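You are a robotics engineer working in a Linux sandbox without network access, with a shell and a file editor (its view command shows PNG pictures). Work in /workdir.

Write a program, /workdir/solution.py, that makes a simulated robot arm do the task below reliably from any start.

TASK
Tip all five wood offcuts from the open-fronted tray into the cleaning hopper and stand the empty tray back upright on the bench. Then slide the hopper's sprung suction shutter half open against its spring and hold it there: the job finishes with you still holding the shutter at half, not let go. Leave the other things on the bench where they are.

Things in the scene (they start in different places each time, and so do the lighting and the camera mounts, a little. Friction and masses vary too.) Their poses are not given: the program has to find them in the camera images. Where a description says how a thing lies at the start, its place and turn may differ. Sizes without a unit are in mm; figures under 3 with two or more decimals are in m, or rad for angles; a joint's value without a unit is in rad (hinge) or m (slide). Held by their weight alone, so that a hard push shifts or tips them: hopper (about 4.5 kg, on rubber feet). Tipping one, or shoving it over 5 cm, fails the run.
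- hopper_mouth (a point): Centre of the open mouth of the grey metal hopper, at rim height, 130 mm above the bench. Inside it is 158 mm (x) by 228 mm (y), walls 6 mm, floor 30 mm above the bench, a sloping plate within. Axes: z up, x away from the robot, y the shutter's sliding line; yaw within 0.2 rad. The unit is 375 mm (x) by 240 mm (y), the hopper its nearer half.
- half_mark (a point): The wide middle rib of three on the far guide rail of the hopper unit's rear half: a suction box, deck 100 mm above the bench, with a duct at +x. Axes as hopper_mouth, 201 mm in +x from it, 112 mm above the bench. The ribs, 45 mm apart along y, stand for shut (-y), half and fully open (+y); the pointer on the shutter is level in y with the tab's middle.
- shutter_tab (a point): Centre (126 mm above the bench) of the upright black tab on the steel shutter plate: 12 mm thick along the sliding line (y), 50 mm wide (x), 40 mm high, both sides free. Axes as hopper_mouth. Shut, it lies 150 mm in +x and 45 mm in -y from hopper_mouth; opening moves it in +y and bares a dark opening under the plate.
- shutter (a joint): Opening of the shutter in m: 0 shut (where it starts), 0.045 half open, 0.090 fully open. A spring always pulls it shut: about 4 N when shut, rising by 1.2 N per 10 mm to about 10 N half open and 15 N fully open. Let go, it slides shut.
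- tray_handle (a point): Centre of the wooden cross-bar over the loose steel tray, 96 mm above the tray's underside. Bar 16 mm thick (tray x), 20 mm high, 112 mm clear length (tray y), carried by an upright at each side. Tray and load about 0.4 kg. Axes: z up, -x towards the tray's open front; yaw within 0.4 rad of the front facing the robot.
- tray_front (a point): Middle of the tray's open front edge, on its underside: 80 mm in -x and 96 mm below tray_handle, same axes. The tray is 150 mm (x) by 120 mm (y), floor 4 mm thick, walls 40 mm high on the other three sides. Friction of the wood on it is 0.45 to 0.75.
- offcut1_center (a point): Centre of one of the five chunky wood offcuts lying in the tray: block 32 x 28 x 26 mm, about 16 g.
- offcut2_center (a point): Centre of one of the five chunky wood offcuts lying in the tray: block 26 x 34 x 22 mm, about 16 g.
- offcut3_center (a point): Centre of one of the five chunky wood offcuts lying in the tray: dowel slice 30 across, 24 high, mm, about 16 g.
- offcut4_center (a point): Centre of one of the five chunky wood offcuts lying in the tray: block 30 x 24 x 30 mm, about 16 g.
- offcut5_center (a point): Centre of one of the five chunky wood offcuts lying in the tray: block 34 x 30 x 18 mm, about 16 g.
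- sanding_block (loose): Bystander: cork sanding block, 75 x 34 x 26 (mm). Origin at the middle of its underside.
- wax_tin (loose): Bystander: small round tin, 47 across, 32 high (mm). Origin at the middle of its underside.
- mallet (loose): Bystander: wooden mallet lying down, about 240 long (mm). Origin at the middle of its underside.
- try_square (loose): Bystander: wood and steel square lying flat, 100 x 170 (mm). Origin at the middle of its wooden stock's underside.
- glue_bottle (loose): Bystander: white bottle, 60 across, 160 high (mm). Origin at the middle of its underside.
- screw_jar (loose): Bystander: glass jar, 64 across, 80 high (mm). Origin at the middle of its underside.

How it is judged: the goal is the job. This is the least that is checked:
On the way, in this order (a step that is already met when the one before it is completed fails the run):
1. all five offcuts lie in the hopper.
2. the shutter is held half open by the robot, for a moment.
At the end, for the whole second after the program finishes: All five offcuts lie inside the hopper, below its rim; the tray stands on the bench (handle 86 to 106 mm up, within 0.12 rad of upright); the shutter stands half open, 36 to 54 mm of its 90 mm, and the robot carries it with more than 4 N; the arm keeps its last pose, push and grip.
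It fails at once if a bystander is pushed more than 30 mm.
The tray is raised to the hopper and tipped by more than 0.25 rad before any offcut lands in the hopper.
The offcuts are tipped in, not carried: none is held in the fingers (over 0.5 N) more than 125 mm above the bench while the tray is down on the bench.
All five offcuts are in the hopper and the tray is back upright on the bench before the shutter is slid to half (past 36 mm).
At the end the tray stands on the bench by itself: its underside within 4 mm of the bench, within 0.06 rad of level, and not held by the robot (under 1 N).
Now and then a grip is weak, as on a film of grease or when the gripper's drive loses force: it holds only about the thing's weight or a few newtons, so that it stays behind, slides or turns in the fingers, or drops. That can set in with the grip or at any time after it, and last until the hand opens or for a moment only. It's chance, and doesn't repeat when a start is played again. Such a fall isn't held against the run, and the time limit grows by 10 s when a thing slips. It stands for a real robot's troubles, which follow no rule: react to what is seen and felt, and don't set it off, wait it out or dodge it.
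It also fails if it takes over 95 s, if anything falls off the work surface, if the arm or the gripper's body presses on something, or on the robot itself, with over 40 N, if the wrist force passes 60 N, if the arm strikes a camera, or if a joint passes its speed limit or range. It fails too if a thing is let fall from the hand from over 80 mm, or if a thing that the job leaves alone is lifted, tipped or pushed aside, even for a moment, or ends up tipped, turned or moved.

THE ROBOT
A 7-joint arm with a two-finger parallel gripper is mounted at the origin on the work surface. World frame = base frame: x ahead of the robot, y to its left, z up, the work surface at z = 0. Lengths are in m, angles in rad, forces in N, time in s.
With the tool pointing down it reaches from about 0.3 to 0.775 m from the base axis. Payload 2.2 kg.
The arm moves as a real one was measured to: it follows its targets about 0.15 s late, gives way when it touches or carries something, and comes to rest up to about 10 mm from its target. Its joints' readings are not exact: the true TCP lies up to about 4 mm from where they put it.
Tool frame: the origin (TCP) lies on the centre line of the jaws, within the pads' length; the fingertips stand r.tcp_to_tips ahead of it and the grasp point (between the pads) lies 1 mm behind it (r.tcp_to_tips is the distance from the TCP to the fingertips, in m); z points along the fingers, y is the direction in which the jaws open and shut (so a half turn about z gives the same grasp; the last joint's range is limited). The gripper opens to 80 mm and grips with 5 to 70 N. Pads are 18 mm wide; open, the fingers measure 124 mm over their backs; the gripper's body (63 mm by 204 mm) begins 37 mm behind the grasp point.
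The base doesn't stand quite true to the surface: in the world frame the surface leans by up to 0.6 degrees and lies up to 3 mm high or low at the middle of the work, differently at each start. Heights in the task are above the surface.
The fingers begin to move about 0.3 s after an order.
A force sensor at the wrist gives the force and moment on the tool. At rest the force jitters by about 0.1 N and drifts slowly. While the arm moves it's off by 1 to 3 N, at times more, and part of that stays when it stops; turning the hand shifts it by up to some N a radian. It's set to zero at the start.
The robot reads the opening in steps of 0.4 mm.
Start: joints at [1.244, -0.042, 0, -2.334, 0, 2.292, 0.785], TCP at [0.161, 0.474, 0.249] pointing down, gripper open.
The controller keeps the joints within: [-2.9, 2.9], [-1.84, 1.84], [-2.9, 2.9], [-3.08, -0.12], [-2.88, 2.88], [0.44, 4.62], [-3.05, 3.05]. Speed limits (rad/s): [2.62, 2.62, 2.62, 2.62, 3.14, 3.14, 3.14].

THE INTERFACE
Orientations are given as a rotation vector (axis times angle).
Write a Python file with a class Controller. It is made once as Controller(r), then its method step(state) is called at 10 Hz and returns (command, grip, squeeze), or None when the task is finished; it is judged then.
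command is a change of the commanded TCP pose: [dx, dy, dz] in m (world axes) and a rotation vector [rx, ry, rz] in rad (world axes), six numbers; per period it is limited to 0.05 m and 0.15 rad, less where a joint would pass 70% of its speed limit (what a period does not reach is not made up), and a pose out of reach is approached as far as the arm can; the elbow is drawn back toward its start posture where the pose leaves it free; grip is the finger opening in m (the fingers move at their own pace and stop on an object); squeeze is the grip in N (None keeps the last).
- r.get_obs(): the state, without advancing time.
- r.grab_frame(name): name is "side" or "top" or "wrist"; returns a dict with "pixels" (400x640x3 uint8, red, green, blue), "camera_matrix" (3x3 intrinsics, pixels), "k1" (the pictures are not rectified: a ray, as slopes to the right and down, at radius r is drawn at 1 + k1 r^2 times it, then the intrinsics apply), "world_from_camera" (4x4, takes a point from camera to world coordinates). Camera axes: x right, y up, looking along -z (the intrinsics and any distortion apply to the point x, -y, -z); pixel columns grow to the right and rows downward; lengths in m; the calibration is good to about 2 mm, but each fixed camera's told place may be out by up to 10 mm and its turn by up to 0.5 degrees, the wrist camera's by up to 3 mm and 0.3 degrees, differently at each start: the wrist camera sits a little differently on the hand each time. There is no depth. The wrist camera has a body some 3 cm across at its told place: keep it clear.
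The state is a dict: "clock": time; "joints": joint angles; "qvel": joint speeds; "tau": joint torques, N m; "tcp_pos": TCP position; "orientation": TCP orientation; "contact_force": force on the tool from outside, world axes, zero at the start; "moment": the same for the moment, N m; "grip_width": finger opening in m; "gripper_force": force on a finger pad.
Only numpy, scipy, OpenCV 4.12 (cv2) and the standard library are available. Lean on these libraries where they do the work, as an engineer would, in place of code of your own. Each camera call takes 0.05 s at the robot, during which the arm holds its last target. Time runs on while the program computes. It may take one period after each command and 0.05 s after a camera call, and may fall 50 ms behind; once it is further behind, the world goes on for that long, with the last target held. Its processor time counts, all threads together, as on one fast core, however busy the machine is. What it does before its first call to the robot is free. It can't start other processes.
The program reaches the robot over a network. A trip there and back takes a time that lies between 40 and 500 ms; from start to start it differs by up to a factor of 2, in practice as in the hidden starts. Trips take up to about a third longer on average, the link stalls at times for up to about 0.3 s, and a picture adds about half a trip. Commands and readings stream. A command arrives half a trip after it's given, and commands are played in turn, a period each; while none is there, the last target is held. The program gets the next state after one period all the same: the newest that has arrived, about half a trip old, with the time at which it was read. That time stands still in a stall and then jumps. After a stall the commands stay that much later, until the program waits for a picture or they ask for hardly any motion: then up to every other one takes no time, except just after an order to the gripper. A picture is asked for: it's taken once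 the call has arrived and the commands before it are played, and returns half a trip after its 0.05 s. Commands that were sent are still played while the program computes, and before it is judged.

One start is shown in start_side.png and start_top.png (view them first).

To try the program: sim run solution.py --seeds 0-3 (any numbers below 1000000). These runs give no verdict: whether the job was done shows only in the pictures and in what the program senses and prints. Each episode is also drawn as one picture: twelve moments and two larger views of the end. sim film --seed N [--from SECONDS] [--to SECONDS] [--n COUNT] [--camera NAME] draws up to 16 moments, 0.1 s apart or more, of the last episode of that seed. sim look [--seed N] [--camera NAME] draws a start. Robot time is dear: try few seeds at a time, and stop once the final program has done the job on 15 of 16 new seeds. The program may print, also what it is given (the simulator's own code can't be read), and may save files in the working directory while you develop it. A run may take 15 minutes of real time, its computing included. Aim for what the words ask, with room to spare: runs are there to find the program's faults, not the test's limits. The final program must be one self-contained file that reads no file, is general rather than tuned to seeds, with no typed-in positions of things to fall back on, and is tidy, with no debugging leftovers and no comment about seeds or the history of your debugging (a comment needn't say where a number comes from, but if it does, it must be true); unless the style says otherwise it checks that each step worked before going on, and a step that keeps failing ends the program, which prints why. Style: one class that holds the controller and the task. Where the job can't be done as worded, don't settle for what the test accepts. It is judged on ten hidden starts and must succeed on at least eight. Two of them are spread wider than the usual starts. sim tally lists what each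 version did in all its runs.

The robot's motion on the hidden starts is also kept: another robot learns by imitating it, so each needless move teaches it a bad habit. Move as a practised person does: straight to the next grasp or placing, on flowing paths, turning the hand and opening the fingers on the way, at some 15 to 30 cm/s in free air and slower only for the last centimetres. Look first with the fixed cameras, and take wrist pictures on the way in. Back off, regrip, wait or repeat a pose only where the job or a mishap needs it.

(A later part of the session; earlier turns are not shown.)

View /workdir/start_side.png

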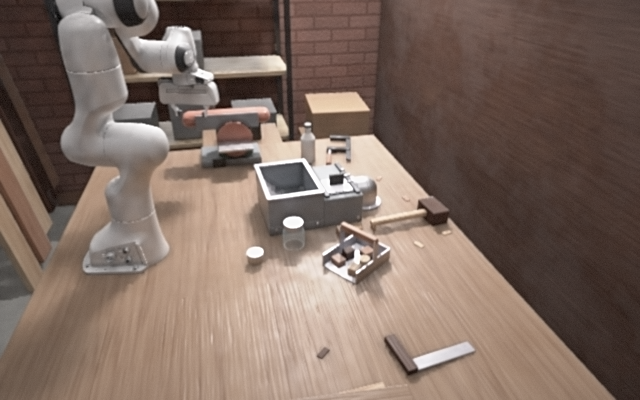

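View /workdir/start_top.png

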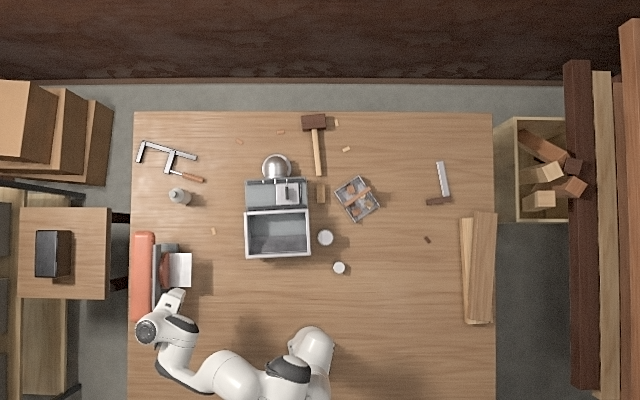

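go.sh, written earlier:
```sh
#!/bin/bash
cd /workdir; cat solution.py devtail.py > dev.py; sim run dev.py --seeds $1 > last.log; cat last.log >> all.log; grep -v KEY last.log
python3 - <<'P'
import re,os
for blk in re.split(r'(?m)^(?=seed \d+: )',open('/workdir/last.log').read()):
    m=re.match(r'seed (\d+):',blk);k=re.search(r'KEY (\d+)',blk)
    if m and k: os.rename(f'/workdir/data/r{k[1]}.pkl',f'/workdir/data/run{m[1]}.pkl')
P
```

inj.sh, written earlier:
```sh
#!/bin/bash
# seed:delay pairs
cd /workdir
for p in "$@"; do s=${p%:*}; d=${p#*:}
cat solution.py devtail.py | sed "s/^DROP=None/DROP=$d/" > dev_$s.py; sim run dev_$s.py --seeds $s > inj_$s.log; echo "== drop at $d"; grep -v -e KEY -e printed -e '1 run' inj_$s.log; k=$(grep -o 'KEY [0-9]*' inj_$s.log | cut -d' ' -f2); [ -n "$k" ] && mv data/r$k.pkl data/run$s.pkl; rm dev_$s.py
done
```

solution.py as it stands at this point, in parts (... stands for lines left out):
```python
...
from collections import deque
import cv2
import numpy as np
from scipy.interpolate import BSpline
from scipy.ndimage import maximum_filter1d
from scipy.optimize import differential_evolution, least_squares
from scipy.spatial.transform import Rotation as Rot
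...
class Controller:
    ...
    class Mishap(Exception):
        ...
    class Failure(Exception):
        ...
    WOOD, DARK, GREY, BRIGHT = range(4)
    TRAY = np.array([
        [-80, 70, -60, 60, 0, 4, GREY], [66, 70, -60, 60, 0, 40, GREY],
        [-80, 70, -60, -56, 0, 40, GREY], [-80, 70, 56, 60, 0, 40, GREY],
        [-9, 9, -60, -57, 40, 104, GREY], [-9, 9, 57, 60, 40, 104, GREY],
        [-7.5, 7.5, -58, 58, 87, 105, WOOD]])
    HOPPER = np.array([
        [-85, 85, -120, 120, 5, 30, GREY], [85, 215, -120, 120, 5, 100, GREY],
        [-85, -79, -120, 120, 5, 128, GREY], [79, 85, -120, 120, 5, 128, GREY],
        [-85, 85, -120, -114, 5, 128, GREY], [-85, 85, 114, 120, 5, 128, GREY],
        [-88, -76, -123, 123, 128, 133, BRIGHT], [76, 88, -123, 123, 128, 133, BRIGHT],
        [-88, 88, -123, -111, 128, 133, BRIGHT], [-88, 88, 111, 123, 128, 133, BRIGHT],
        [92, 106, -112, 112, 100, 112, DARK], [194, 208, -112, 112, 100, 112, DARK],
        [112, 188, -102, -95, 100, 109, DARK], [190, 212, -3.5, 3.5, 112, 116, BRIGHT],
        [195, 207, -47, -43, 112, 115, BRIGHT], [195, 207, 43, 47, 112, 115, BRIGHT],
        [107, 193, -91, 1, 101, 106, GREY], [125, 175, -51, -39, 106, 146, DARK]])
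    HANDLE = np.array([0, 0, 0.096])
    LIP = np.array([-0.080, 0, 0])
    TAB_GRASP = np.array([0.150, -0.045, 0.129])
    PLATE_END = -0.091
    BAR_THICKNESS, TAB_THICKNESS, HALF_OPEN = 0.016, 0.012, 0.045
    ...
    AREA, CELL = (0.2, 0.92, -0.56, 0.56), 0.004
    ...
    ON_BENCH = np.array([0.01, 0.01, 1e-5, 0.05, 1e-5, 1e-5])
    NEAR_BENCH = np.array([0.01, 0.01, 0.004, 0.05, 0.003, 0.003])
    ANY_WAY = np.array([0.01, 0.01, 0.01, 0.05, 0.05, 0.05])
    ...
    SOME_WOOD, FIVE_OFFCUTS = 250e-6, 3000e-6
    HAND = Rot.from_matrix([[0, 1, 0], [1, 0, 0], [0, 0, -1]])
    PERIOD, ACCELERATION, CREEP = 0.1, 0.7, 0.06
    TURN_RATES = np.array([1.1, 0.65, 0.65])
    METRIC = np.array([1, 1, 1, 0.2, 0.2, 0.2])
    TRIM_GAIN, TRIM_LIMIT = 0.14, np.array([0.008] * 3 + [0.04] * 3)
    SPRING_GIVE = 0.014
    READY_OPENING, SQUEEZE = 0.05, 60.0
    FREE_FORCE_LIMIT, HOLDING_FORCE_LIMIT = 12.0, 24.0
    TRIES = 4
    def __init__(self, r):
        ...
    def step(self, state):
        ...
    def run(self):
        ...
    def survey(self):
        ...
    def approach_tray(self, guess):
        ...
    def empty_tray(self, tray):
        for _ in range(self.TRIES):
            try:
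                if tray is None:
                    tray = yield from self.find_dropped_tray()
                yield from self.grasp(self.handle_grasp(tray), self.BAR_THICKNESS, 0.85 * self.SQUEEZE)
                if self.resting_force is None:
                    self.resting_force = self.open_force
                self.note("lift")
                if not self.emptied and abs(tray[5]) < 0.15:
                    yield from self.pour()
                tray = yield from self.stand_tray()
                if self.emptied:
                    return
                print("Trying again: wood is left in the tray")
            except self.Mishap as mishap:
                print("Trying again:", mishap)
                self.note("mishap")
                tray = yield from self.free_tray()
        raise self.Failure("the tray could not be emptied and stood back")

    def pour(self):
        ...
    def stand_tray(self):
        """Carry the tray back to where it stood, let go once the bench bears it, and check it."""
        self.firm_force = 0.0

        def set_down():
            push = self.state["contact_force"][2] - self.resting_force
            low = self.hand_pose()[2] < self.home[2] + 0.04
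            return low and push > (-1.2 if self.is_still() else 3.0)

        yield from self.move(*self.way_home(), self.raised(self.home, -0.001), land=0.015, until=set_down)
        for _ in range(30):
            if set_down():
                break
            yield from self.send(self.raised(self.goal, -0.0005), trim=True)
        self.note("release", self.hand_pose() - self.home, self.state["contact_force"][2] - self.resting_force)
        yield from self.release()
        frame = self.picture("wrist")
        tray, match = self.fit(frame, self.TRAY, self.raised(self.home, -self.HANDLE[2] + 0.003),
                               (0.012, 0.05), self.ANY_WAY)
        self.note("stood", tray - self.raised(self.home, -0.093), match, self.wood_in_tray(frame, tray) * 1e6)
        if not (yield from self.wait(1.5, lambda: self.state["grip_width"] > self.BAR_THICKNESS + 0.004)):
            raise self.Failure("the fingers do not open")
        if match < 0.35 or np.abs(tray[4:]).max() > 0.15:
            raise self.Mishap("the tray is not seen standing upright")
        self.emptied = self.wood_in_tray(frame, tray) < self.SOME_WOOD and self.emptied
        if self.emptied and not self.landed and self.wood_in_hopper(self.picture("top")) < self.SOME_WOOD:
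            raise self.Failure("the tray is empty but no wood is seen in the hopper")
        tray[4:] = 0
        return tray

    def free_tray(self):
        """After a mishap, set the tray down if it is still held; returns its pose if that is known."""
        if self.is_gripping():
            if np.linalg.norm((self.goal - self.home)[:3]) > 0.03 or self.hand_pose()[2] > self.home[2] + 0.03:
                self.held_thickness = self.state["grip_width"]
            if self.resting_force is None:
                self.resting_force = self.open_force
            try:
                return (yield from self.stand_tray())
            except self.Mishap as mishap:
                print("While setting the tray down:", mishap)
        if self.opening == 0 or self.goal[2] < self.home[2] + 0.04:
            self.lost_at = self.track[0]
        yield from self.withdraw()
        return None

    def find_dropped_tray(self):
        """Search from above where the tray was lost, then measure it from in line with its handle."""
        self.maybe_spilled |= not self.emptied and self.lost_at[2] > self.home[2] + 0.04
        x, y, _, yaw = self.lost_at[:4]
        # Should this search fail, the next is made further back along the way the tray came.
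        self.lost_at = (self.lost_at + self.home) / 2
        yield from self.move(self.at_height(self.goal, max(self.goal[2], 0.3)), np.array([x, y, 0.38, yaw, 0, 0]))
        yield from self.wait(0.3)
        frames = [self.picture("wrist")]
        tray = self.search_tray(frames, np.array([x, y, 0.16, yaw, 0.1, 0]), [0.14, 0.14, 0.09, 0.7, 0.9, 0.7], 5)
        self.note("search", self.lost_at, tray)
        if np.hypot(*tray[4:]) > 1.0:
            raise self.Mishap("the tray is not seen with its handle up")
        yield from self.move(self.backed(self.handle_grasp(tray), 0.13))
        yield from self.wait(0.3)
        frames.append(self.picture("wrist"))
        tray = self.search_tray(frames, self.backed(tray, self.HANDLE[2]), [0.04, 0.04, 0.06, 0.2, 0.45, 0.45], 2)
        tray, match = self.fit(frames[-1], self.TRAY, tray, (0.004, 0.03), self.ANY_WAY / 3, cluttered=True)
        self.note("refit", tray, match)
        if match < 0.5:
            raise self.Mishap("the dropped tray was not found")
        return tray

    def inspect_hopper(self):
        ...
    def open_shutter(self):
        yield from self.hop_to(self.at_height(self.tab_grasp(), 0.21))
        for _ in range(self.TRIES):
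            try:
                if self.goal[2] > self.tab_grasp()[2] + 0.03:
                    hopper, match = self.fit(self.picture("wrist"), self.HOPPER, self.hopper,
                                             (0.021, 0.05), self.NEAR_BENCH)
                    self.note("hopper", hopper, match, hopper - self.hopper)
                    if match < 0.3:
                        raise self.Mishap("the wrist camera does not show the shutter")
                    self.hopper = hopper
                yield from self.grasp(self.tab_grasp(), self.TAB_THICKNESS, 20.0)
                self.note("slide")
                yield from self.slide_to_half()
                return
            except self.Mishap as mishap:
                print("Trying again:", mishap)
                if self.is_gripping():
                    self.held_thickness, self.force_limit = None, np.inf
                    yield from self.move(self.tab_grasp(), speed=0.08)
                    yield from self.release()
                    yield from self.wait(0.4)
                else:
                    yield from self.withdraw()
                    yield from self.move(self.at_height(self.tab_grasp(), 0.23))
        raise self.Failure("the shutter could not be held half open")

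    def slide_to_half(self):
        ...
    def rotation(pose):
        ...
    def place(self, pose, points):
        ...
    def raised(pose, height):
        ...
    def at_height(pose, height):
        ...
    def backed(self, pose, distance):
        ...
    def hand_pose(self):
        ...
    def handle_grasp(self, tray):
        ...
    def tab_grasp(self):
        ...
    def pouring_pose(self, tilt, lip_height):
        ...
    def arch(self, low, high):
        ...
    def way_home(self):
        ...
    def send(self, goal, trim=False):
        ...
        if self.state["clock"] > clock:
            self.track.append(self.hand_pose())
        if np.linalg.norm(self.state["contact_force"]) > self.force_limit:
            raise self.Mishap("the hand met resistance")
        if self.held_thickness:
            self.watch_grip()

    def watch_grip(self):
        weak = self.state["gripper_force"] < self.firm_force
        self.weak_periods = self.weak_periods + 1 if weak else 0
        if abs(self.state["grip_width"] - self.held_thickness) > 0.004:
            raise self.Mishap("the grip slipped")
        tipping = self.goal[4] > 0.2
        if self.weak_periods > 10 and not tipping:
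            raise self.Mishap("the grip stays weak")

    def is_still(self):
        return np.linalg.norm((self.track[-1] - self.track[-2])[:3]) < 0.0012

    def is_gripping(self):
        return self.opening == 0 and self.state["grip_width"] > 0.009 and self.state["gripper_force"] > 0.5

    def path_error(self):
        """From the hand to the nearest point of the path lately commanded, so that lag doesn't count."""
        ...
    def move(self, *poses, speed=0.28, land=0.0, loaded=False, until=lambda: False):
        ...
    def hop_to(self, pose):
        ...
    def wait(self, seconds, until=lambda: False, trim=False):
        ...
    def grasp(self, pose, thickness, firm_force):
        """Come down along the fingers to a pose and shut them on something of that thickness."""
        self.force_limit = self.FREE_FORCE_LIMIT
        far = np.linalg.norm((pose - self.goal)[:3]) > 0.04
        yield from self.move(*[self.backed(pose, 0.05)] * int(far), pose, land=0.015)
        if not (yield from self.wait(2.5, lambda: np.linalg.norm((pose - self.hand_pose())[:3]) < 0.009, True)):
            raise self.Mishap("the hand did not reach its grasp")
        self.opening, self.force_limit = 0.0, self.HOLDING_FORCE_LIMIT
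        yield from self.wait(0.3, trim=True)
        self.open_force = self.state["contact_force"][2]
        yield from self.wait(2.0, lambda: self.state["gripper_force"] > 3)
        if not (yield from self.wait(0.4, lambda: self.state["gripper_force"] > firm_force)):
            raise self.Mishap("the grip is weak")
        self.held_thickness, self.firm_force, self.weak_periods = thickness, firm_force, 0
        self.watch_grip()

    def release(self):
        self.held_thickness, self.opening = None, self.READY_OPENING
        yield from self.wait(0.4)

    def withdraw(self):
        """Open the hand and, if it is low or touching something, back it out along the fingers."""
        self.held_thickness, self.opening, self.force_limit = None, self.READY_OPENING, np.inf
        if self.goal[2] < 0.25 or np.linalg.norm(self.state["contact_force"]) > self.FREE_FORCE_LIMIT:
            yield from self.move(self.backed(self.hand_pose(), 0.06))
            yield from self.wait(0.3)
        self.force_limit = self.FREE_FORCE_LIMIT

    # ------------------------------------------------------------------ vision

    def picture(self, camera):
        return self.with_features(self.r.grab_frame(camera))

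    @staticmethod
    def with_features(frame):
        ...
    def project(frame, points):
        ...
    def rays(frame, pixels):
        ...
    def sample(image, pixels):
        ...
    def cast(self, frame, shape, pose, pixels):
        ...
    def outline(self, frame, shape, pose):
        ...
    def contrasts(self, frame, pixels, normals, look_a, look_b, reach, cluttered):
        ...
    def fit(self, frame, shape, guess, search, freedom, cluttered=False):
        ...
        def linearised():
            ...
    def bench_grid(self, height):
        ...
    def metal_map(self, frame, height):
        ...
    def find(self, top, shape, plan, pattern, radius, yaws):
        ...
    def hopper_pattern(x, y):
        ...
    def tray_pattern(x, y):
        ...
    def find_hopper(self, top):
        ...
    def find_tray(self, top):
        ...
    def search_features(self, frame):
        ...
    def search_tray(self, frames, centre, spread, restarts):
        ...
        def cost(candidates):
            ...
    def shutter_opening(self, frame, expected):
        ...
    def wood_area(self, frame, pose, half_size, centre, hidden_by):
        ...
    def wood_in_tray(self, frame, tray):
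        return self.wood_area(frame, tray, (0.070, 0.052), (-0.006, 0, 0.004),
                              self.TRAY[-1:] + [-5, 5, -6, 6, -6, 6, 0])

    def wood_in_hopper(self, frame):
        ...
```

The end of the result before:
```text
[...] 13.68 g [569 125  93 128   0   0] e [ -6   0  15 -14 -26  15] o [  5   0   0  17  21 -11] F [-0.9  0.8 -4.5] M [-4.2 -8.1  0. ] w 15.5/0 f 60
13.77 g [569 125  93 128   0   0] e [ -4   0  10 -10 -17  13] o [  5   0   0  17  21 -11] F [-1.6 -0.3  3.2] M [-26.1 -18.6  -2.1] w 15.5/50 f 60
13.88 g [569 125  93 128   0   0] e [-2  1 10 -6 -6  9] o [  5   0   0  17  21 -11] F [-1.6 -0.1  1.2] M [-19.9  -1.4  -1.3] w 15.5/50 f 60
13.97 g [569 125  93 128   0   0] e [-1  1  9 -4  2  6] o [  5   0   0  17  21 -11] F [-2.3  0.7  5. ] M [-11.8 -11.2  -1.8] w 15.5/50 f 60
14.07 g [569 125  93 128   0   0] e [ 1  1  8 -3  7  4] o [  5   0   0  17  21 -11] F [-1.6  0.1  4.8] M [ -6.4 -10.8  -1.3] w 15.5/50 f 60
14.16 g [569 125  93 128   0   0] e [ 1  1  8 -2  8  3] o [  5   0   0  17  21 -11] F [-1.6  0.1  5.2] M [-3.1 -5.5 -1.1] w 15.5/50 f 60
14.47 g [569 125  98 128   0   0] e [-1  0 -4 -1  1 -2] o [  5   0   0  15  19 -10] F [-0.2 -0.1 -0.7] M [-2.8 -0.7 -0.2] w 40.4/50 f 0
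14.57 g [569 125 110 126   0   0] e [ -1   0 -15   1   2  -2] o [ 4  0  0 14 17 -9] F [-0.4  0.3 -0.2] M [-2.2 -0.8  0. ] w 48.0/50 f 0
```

```bash
cd /workdir; python3 - <<'E'
import re
s=open('solution.py').read()
def R(a,b):
    global s
    assert a in s,a
    s=s.replace(a,b)
a=s.index("    def free_tray");b=s.index("    def find_dropped_tray")
s=s[:a]+'''    def free_tray(self, tray):
        """After a mishap, get the hand off the tray safely; returns the tray's pose if that is known."""
        if self.held_thickness and self.is_gripping():
            try:
                yield from self.back_off(0.03, only_if_pressing=True)
                return (yield from self.stand_tray())
            except self.Mishap as mishap:
                print("While setting the tray down:", mishap)
                if self.is_gripping() and self.hand_pose()[2] > self.home[2] + 0.05:
                    raise self.Failure("the tray cannot be set down") from mishap
        elif self.is_gripping() and self.state["grip_width"] < self.BAR_THICKNESS + 0.004:
            yield from self.release(until_open=True)
            return tray
        if self.held_thickness:
            self.lost_at = self.track[0]
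        self.held_thickness, self.opening = None, self.READY_OPENING
        yield from self.back_off(0.06, only_if_pressing=self.goal[2] > 0.25)
        return None

'''+s[b:]
R("self.free_tray()","self.free_tray(tray)")
R('''            raise self.Mishap("the dropped tray was not found")
''','''            raise self.Mishap("the dropped tray was not found")
        self.lost_at = self.handle_grasp(tray)
''')
R('''        yield from self.release()
        frame''','''        self.lost_at = self.home
        yield from self.release()
        frame''')
R('''        if not (yield from self.wait(1.5, lambda: self.state["grip_width"] > self.BAR_THICKNESS + 0.004)):
            raise self.Failure("the fingers do not open")
''','''        yield from self.await_open()
''')
R("            yield from self.release(until_open=True)\n","            yield from self.release()\n            yield from self.await_open()\n")
R('''                    yield from self.wait(0.4)
                else:
                    yield from self.withdraw()
                    yield from self.move(self.at_height(self.tab_grasp(), 0.23))
''','''                    yield from self.await_open()
                else:
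                    self.held_thickness, self.opening = None, self.READY_OPENING
                    yield from self.back_off(0.05)
                    yield from self.move(self.at_height(self.tab_grasp(), 0.23))
''')
a=s.index("    def withdraw");b=s.index("    # ------------------------------------------------------------------ vision")
s=s[:a]+'''    def await_open(self):
        if not (yield from self.wait(1.5, lambda: self.state["grip_width"] > self.BAR_THICKNESS + 0.004)):
            raise self.Failure("the fingers do not open")

    def back_off(self, distance, only_if_pressing=False):
        """Draw the hand back along its fingers, without a force that is still there stopping it."""
        if only_if_pressing and np.linalg.norm(self.state["contact_force"]) < self.FREE_FORCE_LIMIT:
            return
        self.force_limit, self.firm_force = np.inf, 0.0
        yield from self.move(self.backed(self.hand_pose(), distance))
        yield from self.wait(0.3)
        self.force_limit = self.HOLDING_FORCE_LIMIT

'''+s[b:]
a=s.index("    def watch_grip");b=s.index("    def is_still")
s=s[:a]+'''    def watch_grip(self):
        """A lost grip always counts; a pried or weak one only while a firm grip is asked for."""
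        excess = self.state["grip_width"] - self.held_thickness
        if excess < -0.004 or (self.firm_force and excess > 0.004):
            raise self.Mishap("the grip slipped")
        weak = self.state["gripper_force"] < self.firm_force
        self.weak_periods = self.weak_periods + 1 if weak else 0
        tipping = self.goal[4] > 0.2
        if self.weak_periods > 10 and not tipping:
            raise self.Mishap("the grip stays weak")

'''+s[b:]
R('''        self.held_thickness, self.firm_force, self.weak_periods = thickness, firm_force, 0
        self.watch_grip()
''','''        if abs(self.state["grip_width"] - thickness) > 0.004:
            raise self.Mishap("the fingers missed their grasp")
        self.held_thickness, self.firm_force, self.weak_periods = thickness, firm_force, 0
''')
R('''                if not self.emptied and abs(tray[5]) < 0.15:
''','''                # A tray picked up leaning sideways is first stood up and gripped afresh.
                if not self.emptied and abs(tray[5]) < 0.15:
''')
R('"Trying again: wood is left in the tray"','"Trying again: the tray is not yet emptied"')
R('''        if min''' if False else '    TRIES = 4','    TRIES = 5')
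open('src.py','w').write(s)
E
cat > mk.sh <<'E'
grep -v 'self\.note(' /workdir/src.py > /workdir/solution.py
E
sh mk.sh; sed -i 's/cat solution.py/cat src.py/' go.sh inj.sh; awk 'length>120' solution.py; sed -n 1,470p solution.py; wc -l solution.py
```

```bash
cd /workdir; ./inj.sh "115:('start',0)" "116:('weak',2.6)" "117:('tab',0.4)" 104:2.8 118:0 | sed 's/peaks.*{/{/' | grep -v -e ' top ' -e mishap
```

```text
        return self.wood_area(frame, self.hopper, (0.078, 0.113), (0, 0, 0.050), self.HOPPER[6:10] + [-4, 4, -4, 4, 0, 0, 0])
"""Tip the offcuts into the hopper, stand the tray back, and hold the shutter half open."""
from collections import deque

import cv2
import numpy as np
from scipy.interpolate import BSpline
from scipy.ndimage import maximum_filter1d
from scipy.optimize import differential_evolution, least_squares
from scipy.spatial.transform import Rotation as Rot

cv2.setNumThreads(1)


class Controller:
    """The task is a generator that yields one command per period.

    A pose is [x, y, z, yaw, tilt, roll]; positive tilt lowers the -x side. The hand at zero
    angles points down with its jaws along x, as it holds an upright tray. The poses of tray and
    hopper are those of the points at their feet below the handle and the mouth's centre.
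    """

    class Mishap(Exception):
        """A step went wrong and may be tried again."""

    class Failure(Exception):
        """The job cannot go on."""

    # Shapes as boxes in mm: x from, x to, y from, y to, z from, z to, look.
    WOOD, DARK, GREY, BRIGHT = range(4)
    TRAY = np.array([
        [-80, 70, -60, 60, 0, 4, GREY], [66, 70, -60, 60, 0, 40, GREY],
        [-80, 70, -60, -56, 0, 40, GREY], [-80, 70, 56, 60, 0, 40, GREY],
        [-9, 9, -60, -57, 40, 104, GREY], [-9, 9, 57, 60, 40, 104, GREY],
        [-7.5, 7.5, -58, 58, 87, 105, WOOD]])
    HOPPER = np.array([
        [-85, 85, -120, 120, 5, 30, GREY], [85, 215, -120, 120, 5, 100, GREY],
        [-85, -79, -120, 120, 5, 128, GREY], [79, 85, -120, 120, 5, 128, GREY],
        [-85, 85, -120, -114, 5, 128, GREY], [-85, 85, 114, 120, 5, 128, GREY],
        [-88, -76, -123, 123, 128, 133, BRIGHT], [76, 88, -123, 123, 128, 133, BRIGHT],
        [-88, 88, -123, -111, 128, 133, BRIGHT], [-88, 88, 111, 123, 128, 133, BRIGHT],
        [92, 106, -112, 112, 100, 112, DARK], [194, 208, -112, 112, 100, 112, DARK],
        [112, 188, -102, -95, 100, 109, DARK], [190, 212, -3.5, 3.5, 112, 116, BRIGHT],
        [195, 207, -47, -43, 112, 115, BRIGHT], [195, 207, 43, 47, 112, 115, BRIGHT],
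        [107, 193, -91, 1, 101, 106, GREY], [125, 175, -51, -39, 106, 146, DARK]])
    HANDLE = np.array([0, 0, 0.096])
    LIP = np.array([-0.080, 0, 0])
    TAB_GRASP = np.array([0.150, -0.045, 0.129])
    PLATE_END = -0.091
    BAR_THICKNESS, TAB_THICKNESS, HALF_OPEN = 0.016, 0.012, 0.045

    # The bench as searched from above: x from, x to, y from, y to, and the cell size.
    AREA, CELL = (0.2, 0.92, -0.56, 0.56), 0.004
    # How far a fit lets each coordinate of a pose stray.
    ON_BENCH = np.array([0.01, 0.01, 1e-5, 0.05, 1e-5, 1e-5])
    NEAR_BENCH = np.array([0.01, 0.01, 0.004, 0.05, 0.003, 0.003])
    ANY_WAY = np.array([0.01, 0.01, 0.01, 0.05, 0.05, 0.05])
    # Areas of wood in m2, seen from above.
    SOME_WOOD, FIVE_OFFCUTS = 250e-6, 3000e-6

    HAND = Rot.from_matrix([[0, 1, 0], [1, 0, 0], [0, 0, -1]])
    PERIOD, ACCELERATION, CREEP = 0.1, 0.7, 0.06
    TURN_RATES = np.array([1.1, 0.65, 0.65])
    METRIC = np.array([1, 1, 1, 0.2, 0.2, 0.2])
    TRIM_GAIN, TRIM_LIMIT = 0.14, np.array([0.008] * 3 + [0.04] * 3)
    SPRING_GIVE = 0.014
    READY_OPENING, SQUEEZE = 0.05, 60.0
    FREE_FORCE_LIMIT, HOLDING_FORCE_LIMIT = 12.0, 24.0
    TRIES = 5

    def __init__(self, r):
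        self.r = r
        self.state = self.hopper = self.home = self.lost_at = None
        self.open_force = self.resting_force = None
        self.goal = self.target = None
        self.offset = np.zeros(6)
        self.trail, self.track = deque(maxlen=9), deque(maxlen=4)
        self.opening = self.READY_OPENING
        self.force_limit = self.FREE_FORCE_LIMIT
        self.held_thickness, self.firm_force, self.weak_periods = None, 0.0, 0
        self.emptied = self.landed = self.maybe_spilled = False
        self.task = self.run()

    def step(self, state):
        self.state = state
        try:
            return next(self.task, None)
        except (self.Failure, self.Mishap) as reason:
            print("Stopped:", reason)
            return None

    # -------------------------------------------------------------------- task

    def run(self):
        self.goal = self.target = self.hand_pose()
        self.trail.append(self.goal)
        tray = self.survey()
        tray = yield from self.approach_tray(tray)
        yield from self.empty_tray(tray)
        if self.maybe_spilled:
            yield from self.inspect_hopper()
        yield from self.open_shutter()
        print("Done: the tray is emptied and back, and the shutter is held half open.")

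    def survey(self):
        """Find hopper and tray with the top camera; returns the tray's pose."""
        for _ in range(self.TRIES):
            top = self.picture("top")
            self.hopper, hopper_match = self.find_hopper(top)
            tray, tray_match = self.find_tray(top)
            if min(hopper_match, tray_match) > 0.5:
                return tray
        raise self.Failure("the top camera does not show both hopper and tray")

    def approach_tray(self, guess):
        """Go above the tray and measure it closely, which also shows the top camera's error."""
        view = self.at_height(guess, 0.2)
        yield from self.move(self.at_height(self.goal + 0.7 * (view - self.goal), 0.27), view)
        for _ in range(self.TRIES):
            tray, match = self.fit(self.picture("wrist"), self.TRAY, guess, (0.04, 0.1), self.NEAR_BENCH)
            if match > 0.4:
                tray[4:] = 0
                self.hopper[:3] += (tray - guess)[:3]
                self.home = self.lost_at = self.handle_grasp(tray)
                return tray
            yield from self.move(self.raised(self.goal, 0.03))
        raise self.Failure("the wrist camera does not show the tray")

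    def empty_tray(self, tray):
        for _ in range(self.TRIES):
            try:
                if tray is None:
                    tray = yield from self.find_dropped_tray()
                yield from self.grasp(self.handle_grasp(tray), self.BAR_THICKNESS, 0.85 * self.SQUEEZE)
                if self.resting_force is None:
                    self.resting_force = self.open_force
                # A tray picked up leaning sideways is first stood up and gripped afresh.
                if not self.emptied and abs(tray[5]) < 0.15:
                    yield from self.pour()
                tray = yield from self.stand_tray()
                if self.emptied:
                    return
                print("Trying again: the tray is not yet emptied")
            except self.Mishap as mishap:
                print("Trying again:", mishap)
                tray = yield from self.free_tray(tray)
        raise self.Failure("the tray could not be emptied and stood back")

    def pour(self):
        over = self.pouring_pose(0, 0.18)
        yield from self.move(*self.arch(self.goal, over), over, self.pouring_pose(0.4, 0.16),
                             self.pouring_pose(0.65, 0.15), self.pouring_pose(0.9, 0.15))
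        for steeper in (1.05, 1.2, None):
            yield from self.wait(0.6)
            frame = self.picture("wrist")
            self.landed |= self.wood_in_hopper(frame) > self.SOME_WOOD
            tray = self.backed(self.hand_pose(), -self.HANDLE[2])
            self.emptied = self.wood_in_tray(frame, tray) < self.SOME_WOOD
            if self.emptied or steeper is None:
                return
            yield from self.move(self.pouring_pose(steeper, 0.15))

    def stand_tray(self):
        """Carry the tray back to where it stood, let go once the bench bears it, and check it."""
        self.firm_force = 0.0

        def set_down():
            push = self.state["contact_force"][2] - self.resting_force
            low = self.hand_pose()[2] < self.home[2] + 0.04
            return low and push > (-1.2 if self.is_still() else 3.0)

        yield from self.move(*self.way_home(), self.raised(self.home, -0.001), land=0.015, until=set_down)
        for _ in range(30):
            if set_down():
                break
            yield from self.send(self.raised(self.goal, -0.0005), trim=True)
        self.lost_at = self.home
        yield from self.release()
        frame = self.picture("wrist")
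        tray, match = self.fit(frame, self.TRAY, self.raised(self.home, -self.HANDLE[2] + 0.003),
                               (0.012, 0.05), self.ANY_WAY)
        yield from self.await_open()
        if match < 0.35 or np.abs(tray[4:]).max() > 0.15:
            raise self.Mishap("the tray is not seen standing upright")
        self.emptied = self.wood_in_tray(frame, tray) < self.SOME_WOOD and self.emptied
        if self.emptied and not self.landed and self.wood_in_hopper(self.picture("top")) < self.SOME_WOOD:
            raise self.Failure("the tray is empty but no wood is seen in the hopper")
        tray[4:] = 0
        return tray

    def free_tray(self, tray):
        """After a mishap, get the hand off the tray safely; returns the tray's pose if that is known."""
        if self.held_thickness and self.is_gripping():
            try:
                yield from self.back_off(0.03, only_if_pressing=True)
                return (yield from self.stand_tray())
            except self.Mishap as mishap:
                print("While setting the tray down:", mishap)
                if self.is_gripping() and self.hand_pose()[2] > self.home[2] + 0.05:
                    raise self.Failure("the tray cannot be set down") from mishap
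        elif self.is_gripping() and self.state["grip_width"] < self.BAR_THICKNESS + 0.004:
            yield from self.release()
            yield from self.await_open()
            return tray
        if self.held_thickness:
            self.lost_at = self.track[0]
        self.held_thickness, self.opening = None, self.READY_OPENING
        yield from self.back_off(0.06, only_if_pressing=self.goal[2] > 0.25)
        return None

    def find_dropped_tray(self):
        """Search from above where the tray was lost, then measure it from in line with its handle."""
        self.maybe_spilled |= not self.emptied and self.lost_at[2] > self.home[2] + 0.04
        x, y, _, yaw = self.lost_at[:4]
        # Should this search fail, the next is made further back along the way the tray came.
        self.lost_at = (self.lost_at + self.home) / 2
        yield from self.move(self.at_height(self.goal, max(self.goal[2], 0.3)), np.array([x, y, 0.38, yaw, 0, 0]))
        yield from self.wait(0.3)
        frames = [self.picture("wrist")]
        tray = self.search_tray(frames, np.array([x, y, 0.16, yaw, 0.1, 0]), [0.14, 0.14, 0.09, 0.7, 0.9, 0.7], 5)
        if np.hypot(*tray[4:]) > 1.0:
            raise self.Mishap("the tray is not seen with its handle up")
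        yield from self.move(self.backed(self.handle_grasp(tray), 0.13))
        yield from self.wait(0.3)
        frames.append(self.picture("wrist"))
        tray = self.search_tray(frames, self.backed(tray, self.HANDLE[2]), [0.04, 0.04, 0.06, 0.2, 0.45, 0.45], 2)
        tray, match = self.fit(frames[-1], self.TRAY, tray, (0.004, 0.03), self.ANY_WAY / 3, cluttered=True)
        if match < 0.5:
            raise self.Mishap("the dropped tray was not found")
        self.lost_at = self.handle_grasp(tray)
        return tray

    def inspect_hopper(self):
        """Look straight into the hopper for as much wood as five offcuts must show."""
        yield from self.hop_to(np.r_[self.place(self.hopper, [-0.035, 0, 0.26]), self.tab_grasp()[3:]])
        if self.wood_in_hopper(self.picture("wrist")) < self.FIVE_OFFCUTS:
            raise self.Failure("offcuts were spilled when the tray fell")

    def open_shutter(self):
        yield from self.hop_to(self.at_height(self.tab_grasp(), 0.21))
        for _ in range(self.TRIES):
            try:
                if self.goal[2] > self.tab_grasp()[2] + 0.03:
                    hopper, match = self.fit(self.picture("wrist"), self.HOPPER, self.hopper,
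                                             (0.021, 0.05), self.NEAR_BENCH)
                    if match < 0.3:
                        raise self.Mishap("the wrist camera does not show the shutter")
                    self.hopper = hopper
                yield from self.grasp(self.tab_grasp(), self.TAB_THICKNESS, 20.0)
                yield from self.slide_to_half()
                return
            except self.Mishap as mishap:
                print("Trying again:", mishap)
                if self.is_gripping():
                    self.held_thickness, self.force_limit = None, np.inf
                    yield from self.move(self.tab_grasp(), speed=0.08)
                    yield from self.release()
                    yield from self.await_open()
                else:
                    self.held_thickness, self.opening = None, self.READY_OPENING
                    yield from self.back_off(0.05)
                    yield from self.move(self.at_height(self.tab_grasp(), 0.23))
        raise self.Failure("the shutter could not be held half open")

    def slide_to_half(self):
        """Slide the tab, aiming past the mark by as much as the arm gives way, and check by eye."""
        along = np.r_[self.rotation(self.hopper).apply([0, 1, 0]), 0, 0, 0]
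        travel = self.HALF_OPEN + self.SPRING_GIVE
        for _ in range(6):
            yield from self.move(self.goal + travel * along, speed=0.08, loaded=True)
            yield from self.wait(0.3)
            yield from self.wait(1.0, self.is_still)
            felt = (self.hand_pose() - self.tab_grasp()) @ along
            error = self.HALF_OPEN - self.shutter_opening(self.picture("wrist"), felt)
            if abs(error) < 0.004:
                if self.state["contact_force"] @ along[:3] > -4 or self.state["gripper_force"] < self.firm_force:
                    raise self.Mishap("the spring is not firmly held")
                return
            travel = 1.2 * error + 0.002 * np.sign(error)
        raise self.Mishap("the shutter does not settle at half")

    # --------------------------------------------------------- poses and paths

    @staticmethod
    def rotation(pose):
        return Rot.from_euler("ZYX", pose[..., 3:] * [1, -1, 1])

    def place(self, pose, points):
        return self.rotation(pose).apply(points) + pose[:3]

    @staticmethod
    def raised(pose, height):
        return pose + [0, 0, height, 0, 0, 0]

    @staticmethod
    def at_height(pose, height):
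        return np.r_[pose[:2], height, pose[3:]]

    def backed(self, pose, distance):
        return np.r_[self.place(pose, [0, 0, distance]), pose[3:]]

    def hand_pose(self):
        angles = (Rot.from_rotvec(self.state["orientation"]) * self.HAND.inv()).as_euler("ZYX")
        return np.r_[self.state["tcp_pos"], angles * [1, -1, 1]]

    def handle_grasp(self, tray):
        """The hand's pose on the bar, tilted with the tray as far as its body clears what is below."""
        pose = self.backed(tray, self.HANDLE[2] - 0.003)
        obstacle = 0.145 if np.linalg.norm((pose - self.hopper)[:2]) < 0.22 else 0.09
        most = np.arcsin(np.clip((pose[2] + 0.033 - obstacle) / 0.102, 0, 0.7))
        pose[4] = np.clip(pose[4], -most, most)
        return pose

    def tab_grasp(self):
        return np.r_[self.place(self.hopper, self.TAB_GRASP), self.hopper[3] - np.pi / 2, 0, 0]

    def pouring_pose(self, tilt, lip_height):
        """The hand's pose with the tray's lip over the hopper, pouring along the mouth's long side.

        Pouring towards the robot instead would fold the elbow to its limit when the hopper is near.
        """
        pose = np.r_[self.place(self.hopper, [0, -0.025, lip_height]), self.hopper[3] - np.pi / 2, tilt, 0]
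        pose[:3] = self.place(pose, self.HANDLE - self.LIP)
        return pose

    def arch(self, low, high):
        """Poses that lead straight up from `low`, clear of its neighbours, and level across to `high`."""
        up = self.at_height(low, max(high[2], low[2] + 0.17))
        between = np.r_[(up + 0.4 * (high - up))[:4], 0, 0]
        return [self.raised(low, 0.05), up, self.raised(between, 0.01)]

    def way_home(self):
        """Poses that lead the held tray from wherever it is to just above its place on the bench."""
        if np.linalg.norm((self.goal - self.home)[:2]) < 0.03:
            return [self.at_height(self.home, (self.goal[2] + self.home[2]) / 2)]
        over = self.pouring_pose(0, 0.18)
        if self.goal[2] < over[2] - 0.03:
            leave = self.arch(self.goal, self.at_height(self.home, over[2]))
        elif self.goal[4] > 0.2:
            leave = [self.pouring_pose(self.goal[4] / 2, 0.165), over]
        else:
            leave = [self.goal]
        return leave + self.arch(self.home, self.at_height(leave[-1], over[2]))[::-1]

    # ------------------------------------------------------------------ motion

    def send(self, goal, trim=False):
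        """Command one period, then watch force and grip. Trimming works off the arm's path error."""
        self.trail.append(goal)
        if trim:
            self.offset += self.TRIM_GAIN * np.clip(self.path_error(), -self.TRIM_LIMIT, self.TRIM_LIMIT)
        target = goal + self.offset
        turn = (self.rotation(target) * self.rotation(self.target).inv()).as_rotvec()
        command = np.r_[target[:3] - self.target[:3], turn]
        self.goal, self.target = goal, target
        clock = self.state["clock"]
        yield command, self.opening, self.SQUEEZE
        if self.state["clock"] > clock:
            self.track.append(self.hand_pose())
        if np.linalg.norm(self.state["contact_force"]) > self.force_limit:
            raise self.Mishap("the hand met resistance")
        if self.held_thickness:
            self.watch_grip()

    def watch_grip(self):
        """A lost grip always counts; a pried or weak one only while a firm grip is asked for."""
        excess = self.state["grip_width"] - self.held_thickness
        if excess < -0.004 or (self.firm_force and excess > 0.004):
            raise self.Mishap("the grip slipped")
        weak = self.state["gripper_force"] < self.firm_force
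        self.weak_periods = self.weak_periods + 1 if weak else 0
        tipping = self.goal[4] > 0.2
        if self.weak_periods > 10 and not tipping:
            raise self.Mishap("the grip stays weak")

    def is_still(self):
        return np.linalg.norm((self.track[-1] - self.track[-2])[:3]) < 0.0012

    def is_gripping(self):
        return self.opening == 0 and self.state["grip_width"] > 0.009 and self.state["gripper_force"] > 0.5

    def path_error(self):
        """From the hand to the nearest point of the path lately commanded, so that lag doesn't count."""
        trail = np.array(self.trail)
        gaps = np.linspace(trail[:-1], trail[1:], 12).reshape(-1, 6) - self.hand_pose()
        return gaps[np.linalg.norm(gaps * self.METRIC, axis=1).argmin()]

    def move(self, *poses, speed=0.28, land=0.0, loaded=False, until=lambda: False):
        """Flow along the spline that the poses shape; the last `land` metres slowly and exactly.

        The trim fades on the way, unless the arm stays loaded.
        """
        points = np.array([self.goal, *poses])
        degree = min(2, len(points) - 1)
        knots = np.r_[[0] * degree, np.linspace(0, 1, len(points) - degree + 1), [1] * degree]
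        path = BSpline(knots, points, degree)(np.linspace(0, 1, 300))
        steps = np.diff(path, axis=0)
        lengths = 1e-9 + np.maximum(np.linalg.norm(steps[:, :3], axis=1),
                                    np.linalg.norm(steps[:, 3:] / self.TURN_RATES, axis=1) * speed)
        done = np.cumsum(lengths) - lengths / 2
        left = lengths.sum() - done
        braking = np.minimum(left, self.CREEP ** 2 / (2 * self.ACCELERATION) + np.maximum(left - land, 0))
        pace = np.minimum(speed, np.sqrt(2 * self.ACCELERATION * np.minimum(done, braking)))
        times = np.r_[0, np.cumsum(lengths / pace)]
        for now in np.linspace(0, times[-1], int(np.ceil(times[-1] / self.PERIOD)) + 1)[1:]:
            pose = np.array([np.interp(now, times, column) for column in path.T])
            landing = np.interp(now, times[1:], left) < 2 * land
            if not landing and not loaded:
                self.offset *= 0.9
            yield from self.send(pose, trim=landing)
            if until():
                return

    def hop_to(self, pose):
        """Rise clear of everything and cross to a pose with the hand empty."""
        up = self.at_height(self.goal, max(self.goal[2], 0.22))
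        yield from self.move(up, self.raised(up + 0.7 * (pose - up), 0.01), pose)

    def wait(self, seconds, until=lambda: False, trim=False):
        """Stay until the condition holds, at most so long; returns whether it did."""
        for _ in range(round(seconds / self.PERIOD)):
            if until():
                return True
            yield from self.send(self.goal, trim)
        return until()

    def grasp(self, pose, thickness, firm_force):
        """Come down along the fingers to a pose and shut them on something of that thickness."""
        self.force_limit = self.FREE_FORCE_LIMIT
        far = np.linalg.norm((pose - self.goal)[:3]) > 0.04
        yield from self.move(*[self.backed(pose, 0.05)] * int(far), pose, land=0.015)
        if not (yield from self.wait(2.5, lambda: np.linalg.norm((pose - self.hand_pose())[:3]) < 0.009, True)):
            raise self.Mishap("the hand did not reach its grasp")
        self.opening, self.force_limit = 0.0, self.HOLDING_FORCE_LIMIT
        yield from self.wait(0.3, trim=True)
        self.open_force = self.state["contact_force"][2]
        yield from self.wait(2.0, lambda: self.state["gripper_force"] > 3)
        if not (yield from self.wait(0.4, lambda: self.state["gripper_force"] > firm_force)):
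            raise self.Mishap("the grip is weak")
        if abs(self.state["grip_width"] - thickness) > 0.004:
            raise self.Mishap("the fingers missed their grasp")
        self.held_thickness, self.firm_force, self.weak_periods = thickness, firm_force, 0

    def release(self):
        self.held_thickness, self.opening = None, self.READY_OPENING
        yield from self.wait(0.4)

    def await_open(self):
        if not (yield from self.wait(1.5, lambda: self.state["grip_width"] > self.BAR_THICKNESS + 0.004)):
            raise self.Failure("the fingers do not open")

    def back_off(self, distance, only_if_pressing=False):
        """Draw the hand back along its fingers, without a force that is still there stopping it."""
        if only_if_pressing and np.linalg.norm(self.state["contact_force"]) < self.FREE_FORCE_LIMIT:
            return
        self.force_limit, self.firm_force = np.inf, 0.0
        yield from self.move(self.backed(self.hand_pose(), distance))
        yield from self.wait(0.3)
        self.force_limit = self.HOLDING_FORCE_LIMIT

    # ------------------------------------------------------------------ vision

    def picture(self, camera):
        return self.with_features(self.r.grab_frame(camera))

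    @staticmethod
    def with_features(frame):
        """Add two images to a frame: warmth, which tells wood from metal, and log brightness."""
        red, green, blue = cv2.split(cv2.GaussianBlur(frame["pixels"].astype(np.float32), (0, 0), 0.7))
        total = red + green + blue + 30
        return dict(frame, warmth=(red - blue) / total, light=np.log(total))
711 solution.py
```

```text
== drop at ('start',0)
seed 115: ran (25.6 s, 0.17 s of it while the program computed)
  {'wrist_N': 13.91, 'joint_speed': 0.34}
    2.2 tray [ 0.481   0.2277 -0.0015 -0.1255 -0.0044  0.0002] 0.8713
    Trying again: the grip is weak
    7.5 lift
    12.0 poured 2432.0 0.0
    17.0 release [-0.0014 -0.0011  0.0021  0.0164 -0.0034  0.0054] -0.3547
    17.4 stood [-0.0003 -0.0068  0.0019  0.0176 -0.0007 -0.0915] 0.6264 0.0
    20.1 hopper [ 0.4518 -0.1766 -0.0031  0.132   0.0043  0.0019] 0.6391 [ 0.0012 -0.0051 -0.0016  0.0079  0.0043  0.0019]
    22.5 slide
    23.9 half 0.0422 0.0427 -8.1438
    Done: the tray is emptied and back, and the shutter is held half open.
seed 115 drawn, picture: /workdir/pics/film_101_115.png
== drop at ('weak',2.6)
seed 116: ran (22.78 s, 0.28 s of it while the program computed)
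  {'wrist_N': 10.31, 'joint_speed': 0.51}
    3.9 tray [ 0.5017 -0.3533  0.0008 -0.1149 -0.0003 -0.    ] 0.6235
    6.0 lift
    10.3 poured 2920.0 0.0
    14.6 release [-0.0034  0.002   0.0033  0.0005 -0.0111 -0.0025] -0.653
    15.1 stood [-0.001   0.0035  0.0044 -0.0012  0.0062 -0.0066] 0.6755 0.0
    17.9 hopper [0.4547 0.1638 0.0033 0.1781 0.0012 0.0006] 0.5227 [ 0.0037  0.0039  0.0025 -0.0062  0.0012  0.0006]
    20.0 slide
    21.3 half 0.046 0.048 -10.1624
    Done: the tray is emptied and back, and the shutter is held half open.
seed 116 drawn, picture: /workdir/pics/film_102_116.png
== drop at ('tab',0.4)
seed 117: ran (27.82 s, 0.15 s of it while the program computed)
  {'wrist_N': 13.32, 'joint_speed': 0.46}
    3.9 tray [ 0.4676 -0.3111  0.0001 -0.4507 -0.0004 -0.0001] 0.6412
    6.1 lift
    10.7 poured 2128.0 0.0
    15.7 release [ 0.0007 -0.0001  0.0012  0.0028  0.005   0.0097] 0.3388
    16.1 stood [ 0.0038 -0.0004  0.0004  0.0104  0.0034 -0.0076] 0.5695 0.0
    19.2 hopper [ 0.4143  0.3036  0.0018 -0.0515  0.0019  0.0053] 0.5969 [-0.0014 -0.0026  0.0016  0.0106  0.0019  0.0053]
    21.3 slide
    Trying again: the grip slipped
    25.0 slide
    26.3 half 0.0432 0.0432 -9.6164
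    Done: the tray is emptied and back, and the shutter is held half open.
seed 117 drawn, picture: /workdir/pics/film_103_117.png
== drop at 2.8
seed 104: ran (32.09 s, 2.23 s of it while the program computed)
  {'wrist_N': 15.19, 'joint_speed': 0.5}
    3.2 tray [ 0.5893 -0.127   0.0004 -0.0743 -0.0025 -0.0001] 0.6588
    5.3 lift
    Trying again: the grip slipped
    10.8 search [ 0.5066  0.0175  0.1827 -0.8835  0.2498 -0.0015] [ 0.4477  0.169   0.0687 -1.6531 -0.0455 -0.0753]
    13.5 refit [ 0.4524  0.1671  0.0771 -1.6404 -0.0294 -0.1349] 0.5467
    16.1 lift
    19.3 poured 2676.0 0.0
    23.2 release [-0.0053  0.0016  0.0184 -0.004  -0.0237 -0.0156] 9.1589
    23.6 stood [-0.002  -0.0146  0.0025 -0.0112  0.0037  0.0064] 0.649 0.0
    26.1 inspect 3048.0
    27.5 hopper [ 0.4395  0.2087  0.0039 -0.1422 -0.0073  0.0011] 0.5152 [ 0.0024  0.0064  0.0035 -0.0002 -0.0073  0.0011]
    29.4 slide
    30.6 half 0.0473 0.0488 -9.8763
    Done: the tray is emptied and back, and the shutter is held half open.
seed 104 drawn, picture: /workdir/pics/film_104_104.png
== drop at 0
seed 118: ran (30.67 s, 2.32 s of it while the program computed)
  {'wrist_N': 14.41, 'joint_speed': 0.36}
    2.0 tray [ 0.4689  0.2961  0.0022  0.4375  0.0026 -0.0003] 0.875
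    4.1 lift
    Trying again: the grip slipped
    6.1 search [0.4719 0.2988 0.1013 0.4359 0.0097 0.0082] [ 0.4767  0.3013 -0.0016  0.4379  0.0021 -0.0169]
    9.1 refit [ 0.4769  0.3014  0.003   0.4337  0.0103 -0.0207] 0.9005
    12.3 lift
    17.1 poured 2272.0 0.0
    21.9 release [-0.0008 -0.0001  0.0044  0.005   0.0008  0.0054] 2.494
    22.3 stood [ 0.002  -0.004   0.0009  0.0074  0.0055  0.0022] 0.6358 0.0
    25.3 hopper [ 0.4538 -0.1754 -0.0006 -0.1108 -0.0013  0.0043] 0.5847 [ 0.0026 -0.0007 -0.0027  0.0106 -0.0013  0.0043]
    27.8 slide
    29.1 half 0.044 0.0455 -9.8576
    Done: the tray is emptied and back, and the shutter is held half open.
seed 118 drawn, picture: /workdir/pics/film_105_118.png
```

```bash
cd /workdir; python3 - <<'E'
s=open('src.py').read()
def R(a,b):
    global s
    assert a in s,a
    s=s.replace(a,b)
R("SOME_WOOD, FIVE_OFFCUTS = 250e-6, 3000e-6","SOME_WOOD, MOST_OFFCUTS = 250e-6, 2500e-6")
R("self.FIVE_OFFCUTS","self.MOST_OFFCUTS")
R("Look straight into the hopper for as much wood as five offcuts must show.","Look straight into the hopper after a fall; the area of wood reveals only a clear shortfall.")
R('''when the tray fell")
''','''when the tray fell")
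        print("The tray fell while loaded: most offcuts are in the hopper, but one may have been spilled.")
''')
R("(0.012, 0.05), self.ANY_WAY)","(0.012, 0.05), self.ANY_WAY / 2)")
R('''        return self.wood_area(frame, self.hopper, (0.078, 0.113), (0, 0, 0.050), self.HOPPER[6:10] + [-4, 4, -4, 4, 0, 0, 0])''','''        wide_rim = self.HOPPER[6:10] + [-4, 4, -4, 4, 0, 0, 0]
        return self.wood_area(frame, self.hopper, (0.078, 0.113), (0, 0, 0.050), wide_rim)''')
R('''        return self.wood_area(frame, tray, (0.070, 0.052), (-0.006, 0, 0.004),
                              self.TRAY[-1:] + [-5, 5, -6, 6, -6, 6, 0])''','''        wide_bar = self.TRAY[-1:] + [-5, 5, -6, 6, -6, 6, 0]
        return self.wood_area(frame, tray, (0.070, 0.052), (-0.006, 0, 0.004), wide_bar)''')
R('''        far = np.linalg.norm((pose - self.goal)[:3]) > 0.04
        yield from self.move(*[self.backed(pose, 0.05)] * int(far), pose, land=0.015)
        if not (yield from self.wait(2.5, lambda: np.linalg.norm((pose - self.hand_pose())[:3]) < 0.009, True)):
''','''        lead_in = [self.backed(pose, 0.05)] if np.linalg.norm((pose - self.goal)[:3]) > 0.04 else []
        yield from self.move(*lead_in, pose, land=0.015)
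        if not (yield from self.wait(2.5, lambda: np.linalg.norm((pose - self.hand_pose())[:3]) < 0.009, trim=True)):
''')
R("    PERIOD, ACCELERATION, CREEP = 0.1, 0.7, 0.06\n","    # Pace in s, m/s2 and m/s, and the fastest yaw, tilt and roll in rad/s.\n    PERIOD, ACCELERATION, CREEP = 0.1, 0.7, 0.06\n")
R("    METRIC = np","    # Weights that make angles comparable with lengths.\n    METRIC = np")
R("    SPRING_GIVE = 0.014","    # How far the arm falls short of its target against the half-open shutter's spring.\n    SPRING_GIVE = 0.014")
R("        self.goal = self.target = None\n","        # The goal is where the hand should be; the target sent to the arm is the goal plus the offset.\n        self.goal = self.target = None\n")
R("        self.trail, self.track =","        # The latest goals, and the latest measured poses.\n        self.trail, self.track =")
open('src.py','w').write(s)
E
sh mk.sh; sed -n '478,720p' solution.py | head -250 | tail -130 >/dev/null; grep -n -i -e note -e seed -e found\ = solution.py; sim run solution.py --seeds 500-515 | tee final.log | grep -v -e printed -e drawn | sed 's/peaks.*{/{/'
```

```text
686:        found = [differential_evolution(cost, np.c_[centre - spread, centre + spread], strategy="rand1bin",
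seed 500: ran (22.62 s, 0.16 s of it while the program computed)
  {'wrist_N': 13.23, 'joint_speed': 0.39}
    Done: the tray is emptied and back, and the shutter is held half open.
seed 501: ran (23.93 s, 0.24 s of it while the program computed)
  {'wrist_N': 10.28, 'joint_speed': 0.52}
    Done: the tray is emptied and back, and the shutter is held half open.
seed 502: ran (22.97 s, 0.15 s of it while the program computed)
  {'wrist_N': 14.19, 'joint_speed': 0.32}
    Done: the tray is emptied and back, and the shutter is held half open.
seed 503: ran (21.12 s, 0.21 s of it while the program computed)
  {'wrist_N': 13.87, 'joint_speed': 0.33}
    Done: the tray is emptied and back, and the shutter is held half open.
seed 504: ran (23.59 s, 0.07 s of it while the program computed)
  {'wrist_N': 12.03, 'joint_speed': 0.39}
    Done: the tray is emptied and back, and the shutter is held half open.
seed 505: ran (22.05 s, 0.1 s of it while the program computed)
  {'wrist_N': 12.76, 'joint_speed': 0.35}
    Done: the tray is emptied and back, and the shutter is held half open.
seed 506: ran (21.73 s, 0.07 s of it while the program computed)
  {'wrist_N': 10.81, 'joint_speed': 0.5}
    Done: the tray is emptied and back, and the shutter is held half open.
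seed 507: ran (22.59 s, 0.47 s of it while the program computed)
  {'wrist_N': 10.06, 'joint_speed': 0.52}
    Done: the tray is emptied and back, and the shutter is held half open.
seed 508: ran (21.53 s, 0.06 s of it while the program computed)
  {'wrist_N': 12.25, 'joint_speed': 0.32}
    Done: the tray is emptied and back, and the shutter is held half open.
seed 509: ran (22.36 s, 0.08 s of it while the program computed)
  {'wrist_N': 13.42, 'joint_speed': 0.35}
    Done: the tray is emptied and back, and the shutter is held half open.
seed 510: ran (23.46 s, 0.12 s of it while the program computed)
  {'wrist_N': 9.89, 'joint_speed': 0.5}
    Done: the tray is emptied and back, and the shutter is held half open.
seed 511: ran (21.77 s, 0.11 s of it while the program computed)
  {'wrist_N': 13.01, 'joint_speed': 0.44}
    Done: the tray is emptied and back, and the shutter is held half open.
seed 512: ran (22.63 s, 0.11 s of it while the program computed)
  {'wrist_N': 10.16, 'joint_speed': 0.52}
    Done: the tray is emptied and back, and the shutter is held half open.
seed 513: ran (23.15 s, 0.11 s of it while the program computed)
  {'wrist_N': 13.06, 'joint_speed': 0.35}
    Done: the tray is emptied and back, and the shutter is held half open.
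seed 514: ran (22.32 s, 0.05 s of it while the program computed)
  {'wrist_N': 10.84, 'joint_speed': 0.5}
    Done: the tray is emptied and back, and the shutter is held half open.
seed 515: ran (21.51 s, 0.11 s of it while the program computed)
  {'wrist_N': 13.42, 'joint_speed': 0.33}
    Done: the tray is emptied and back, and the shutter is held half open.
16 run
```

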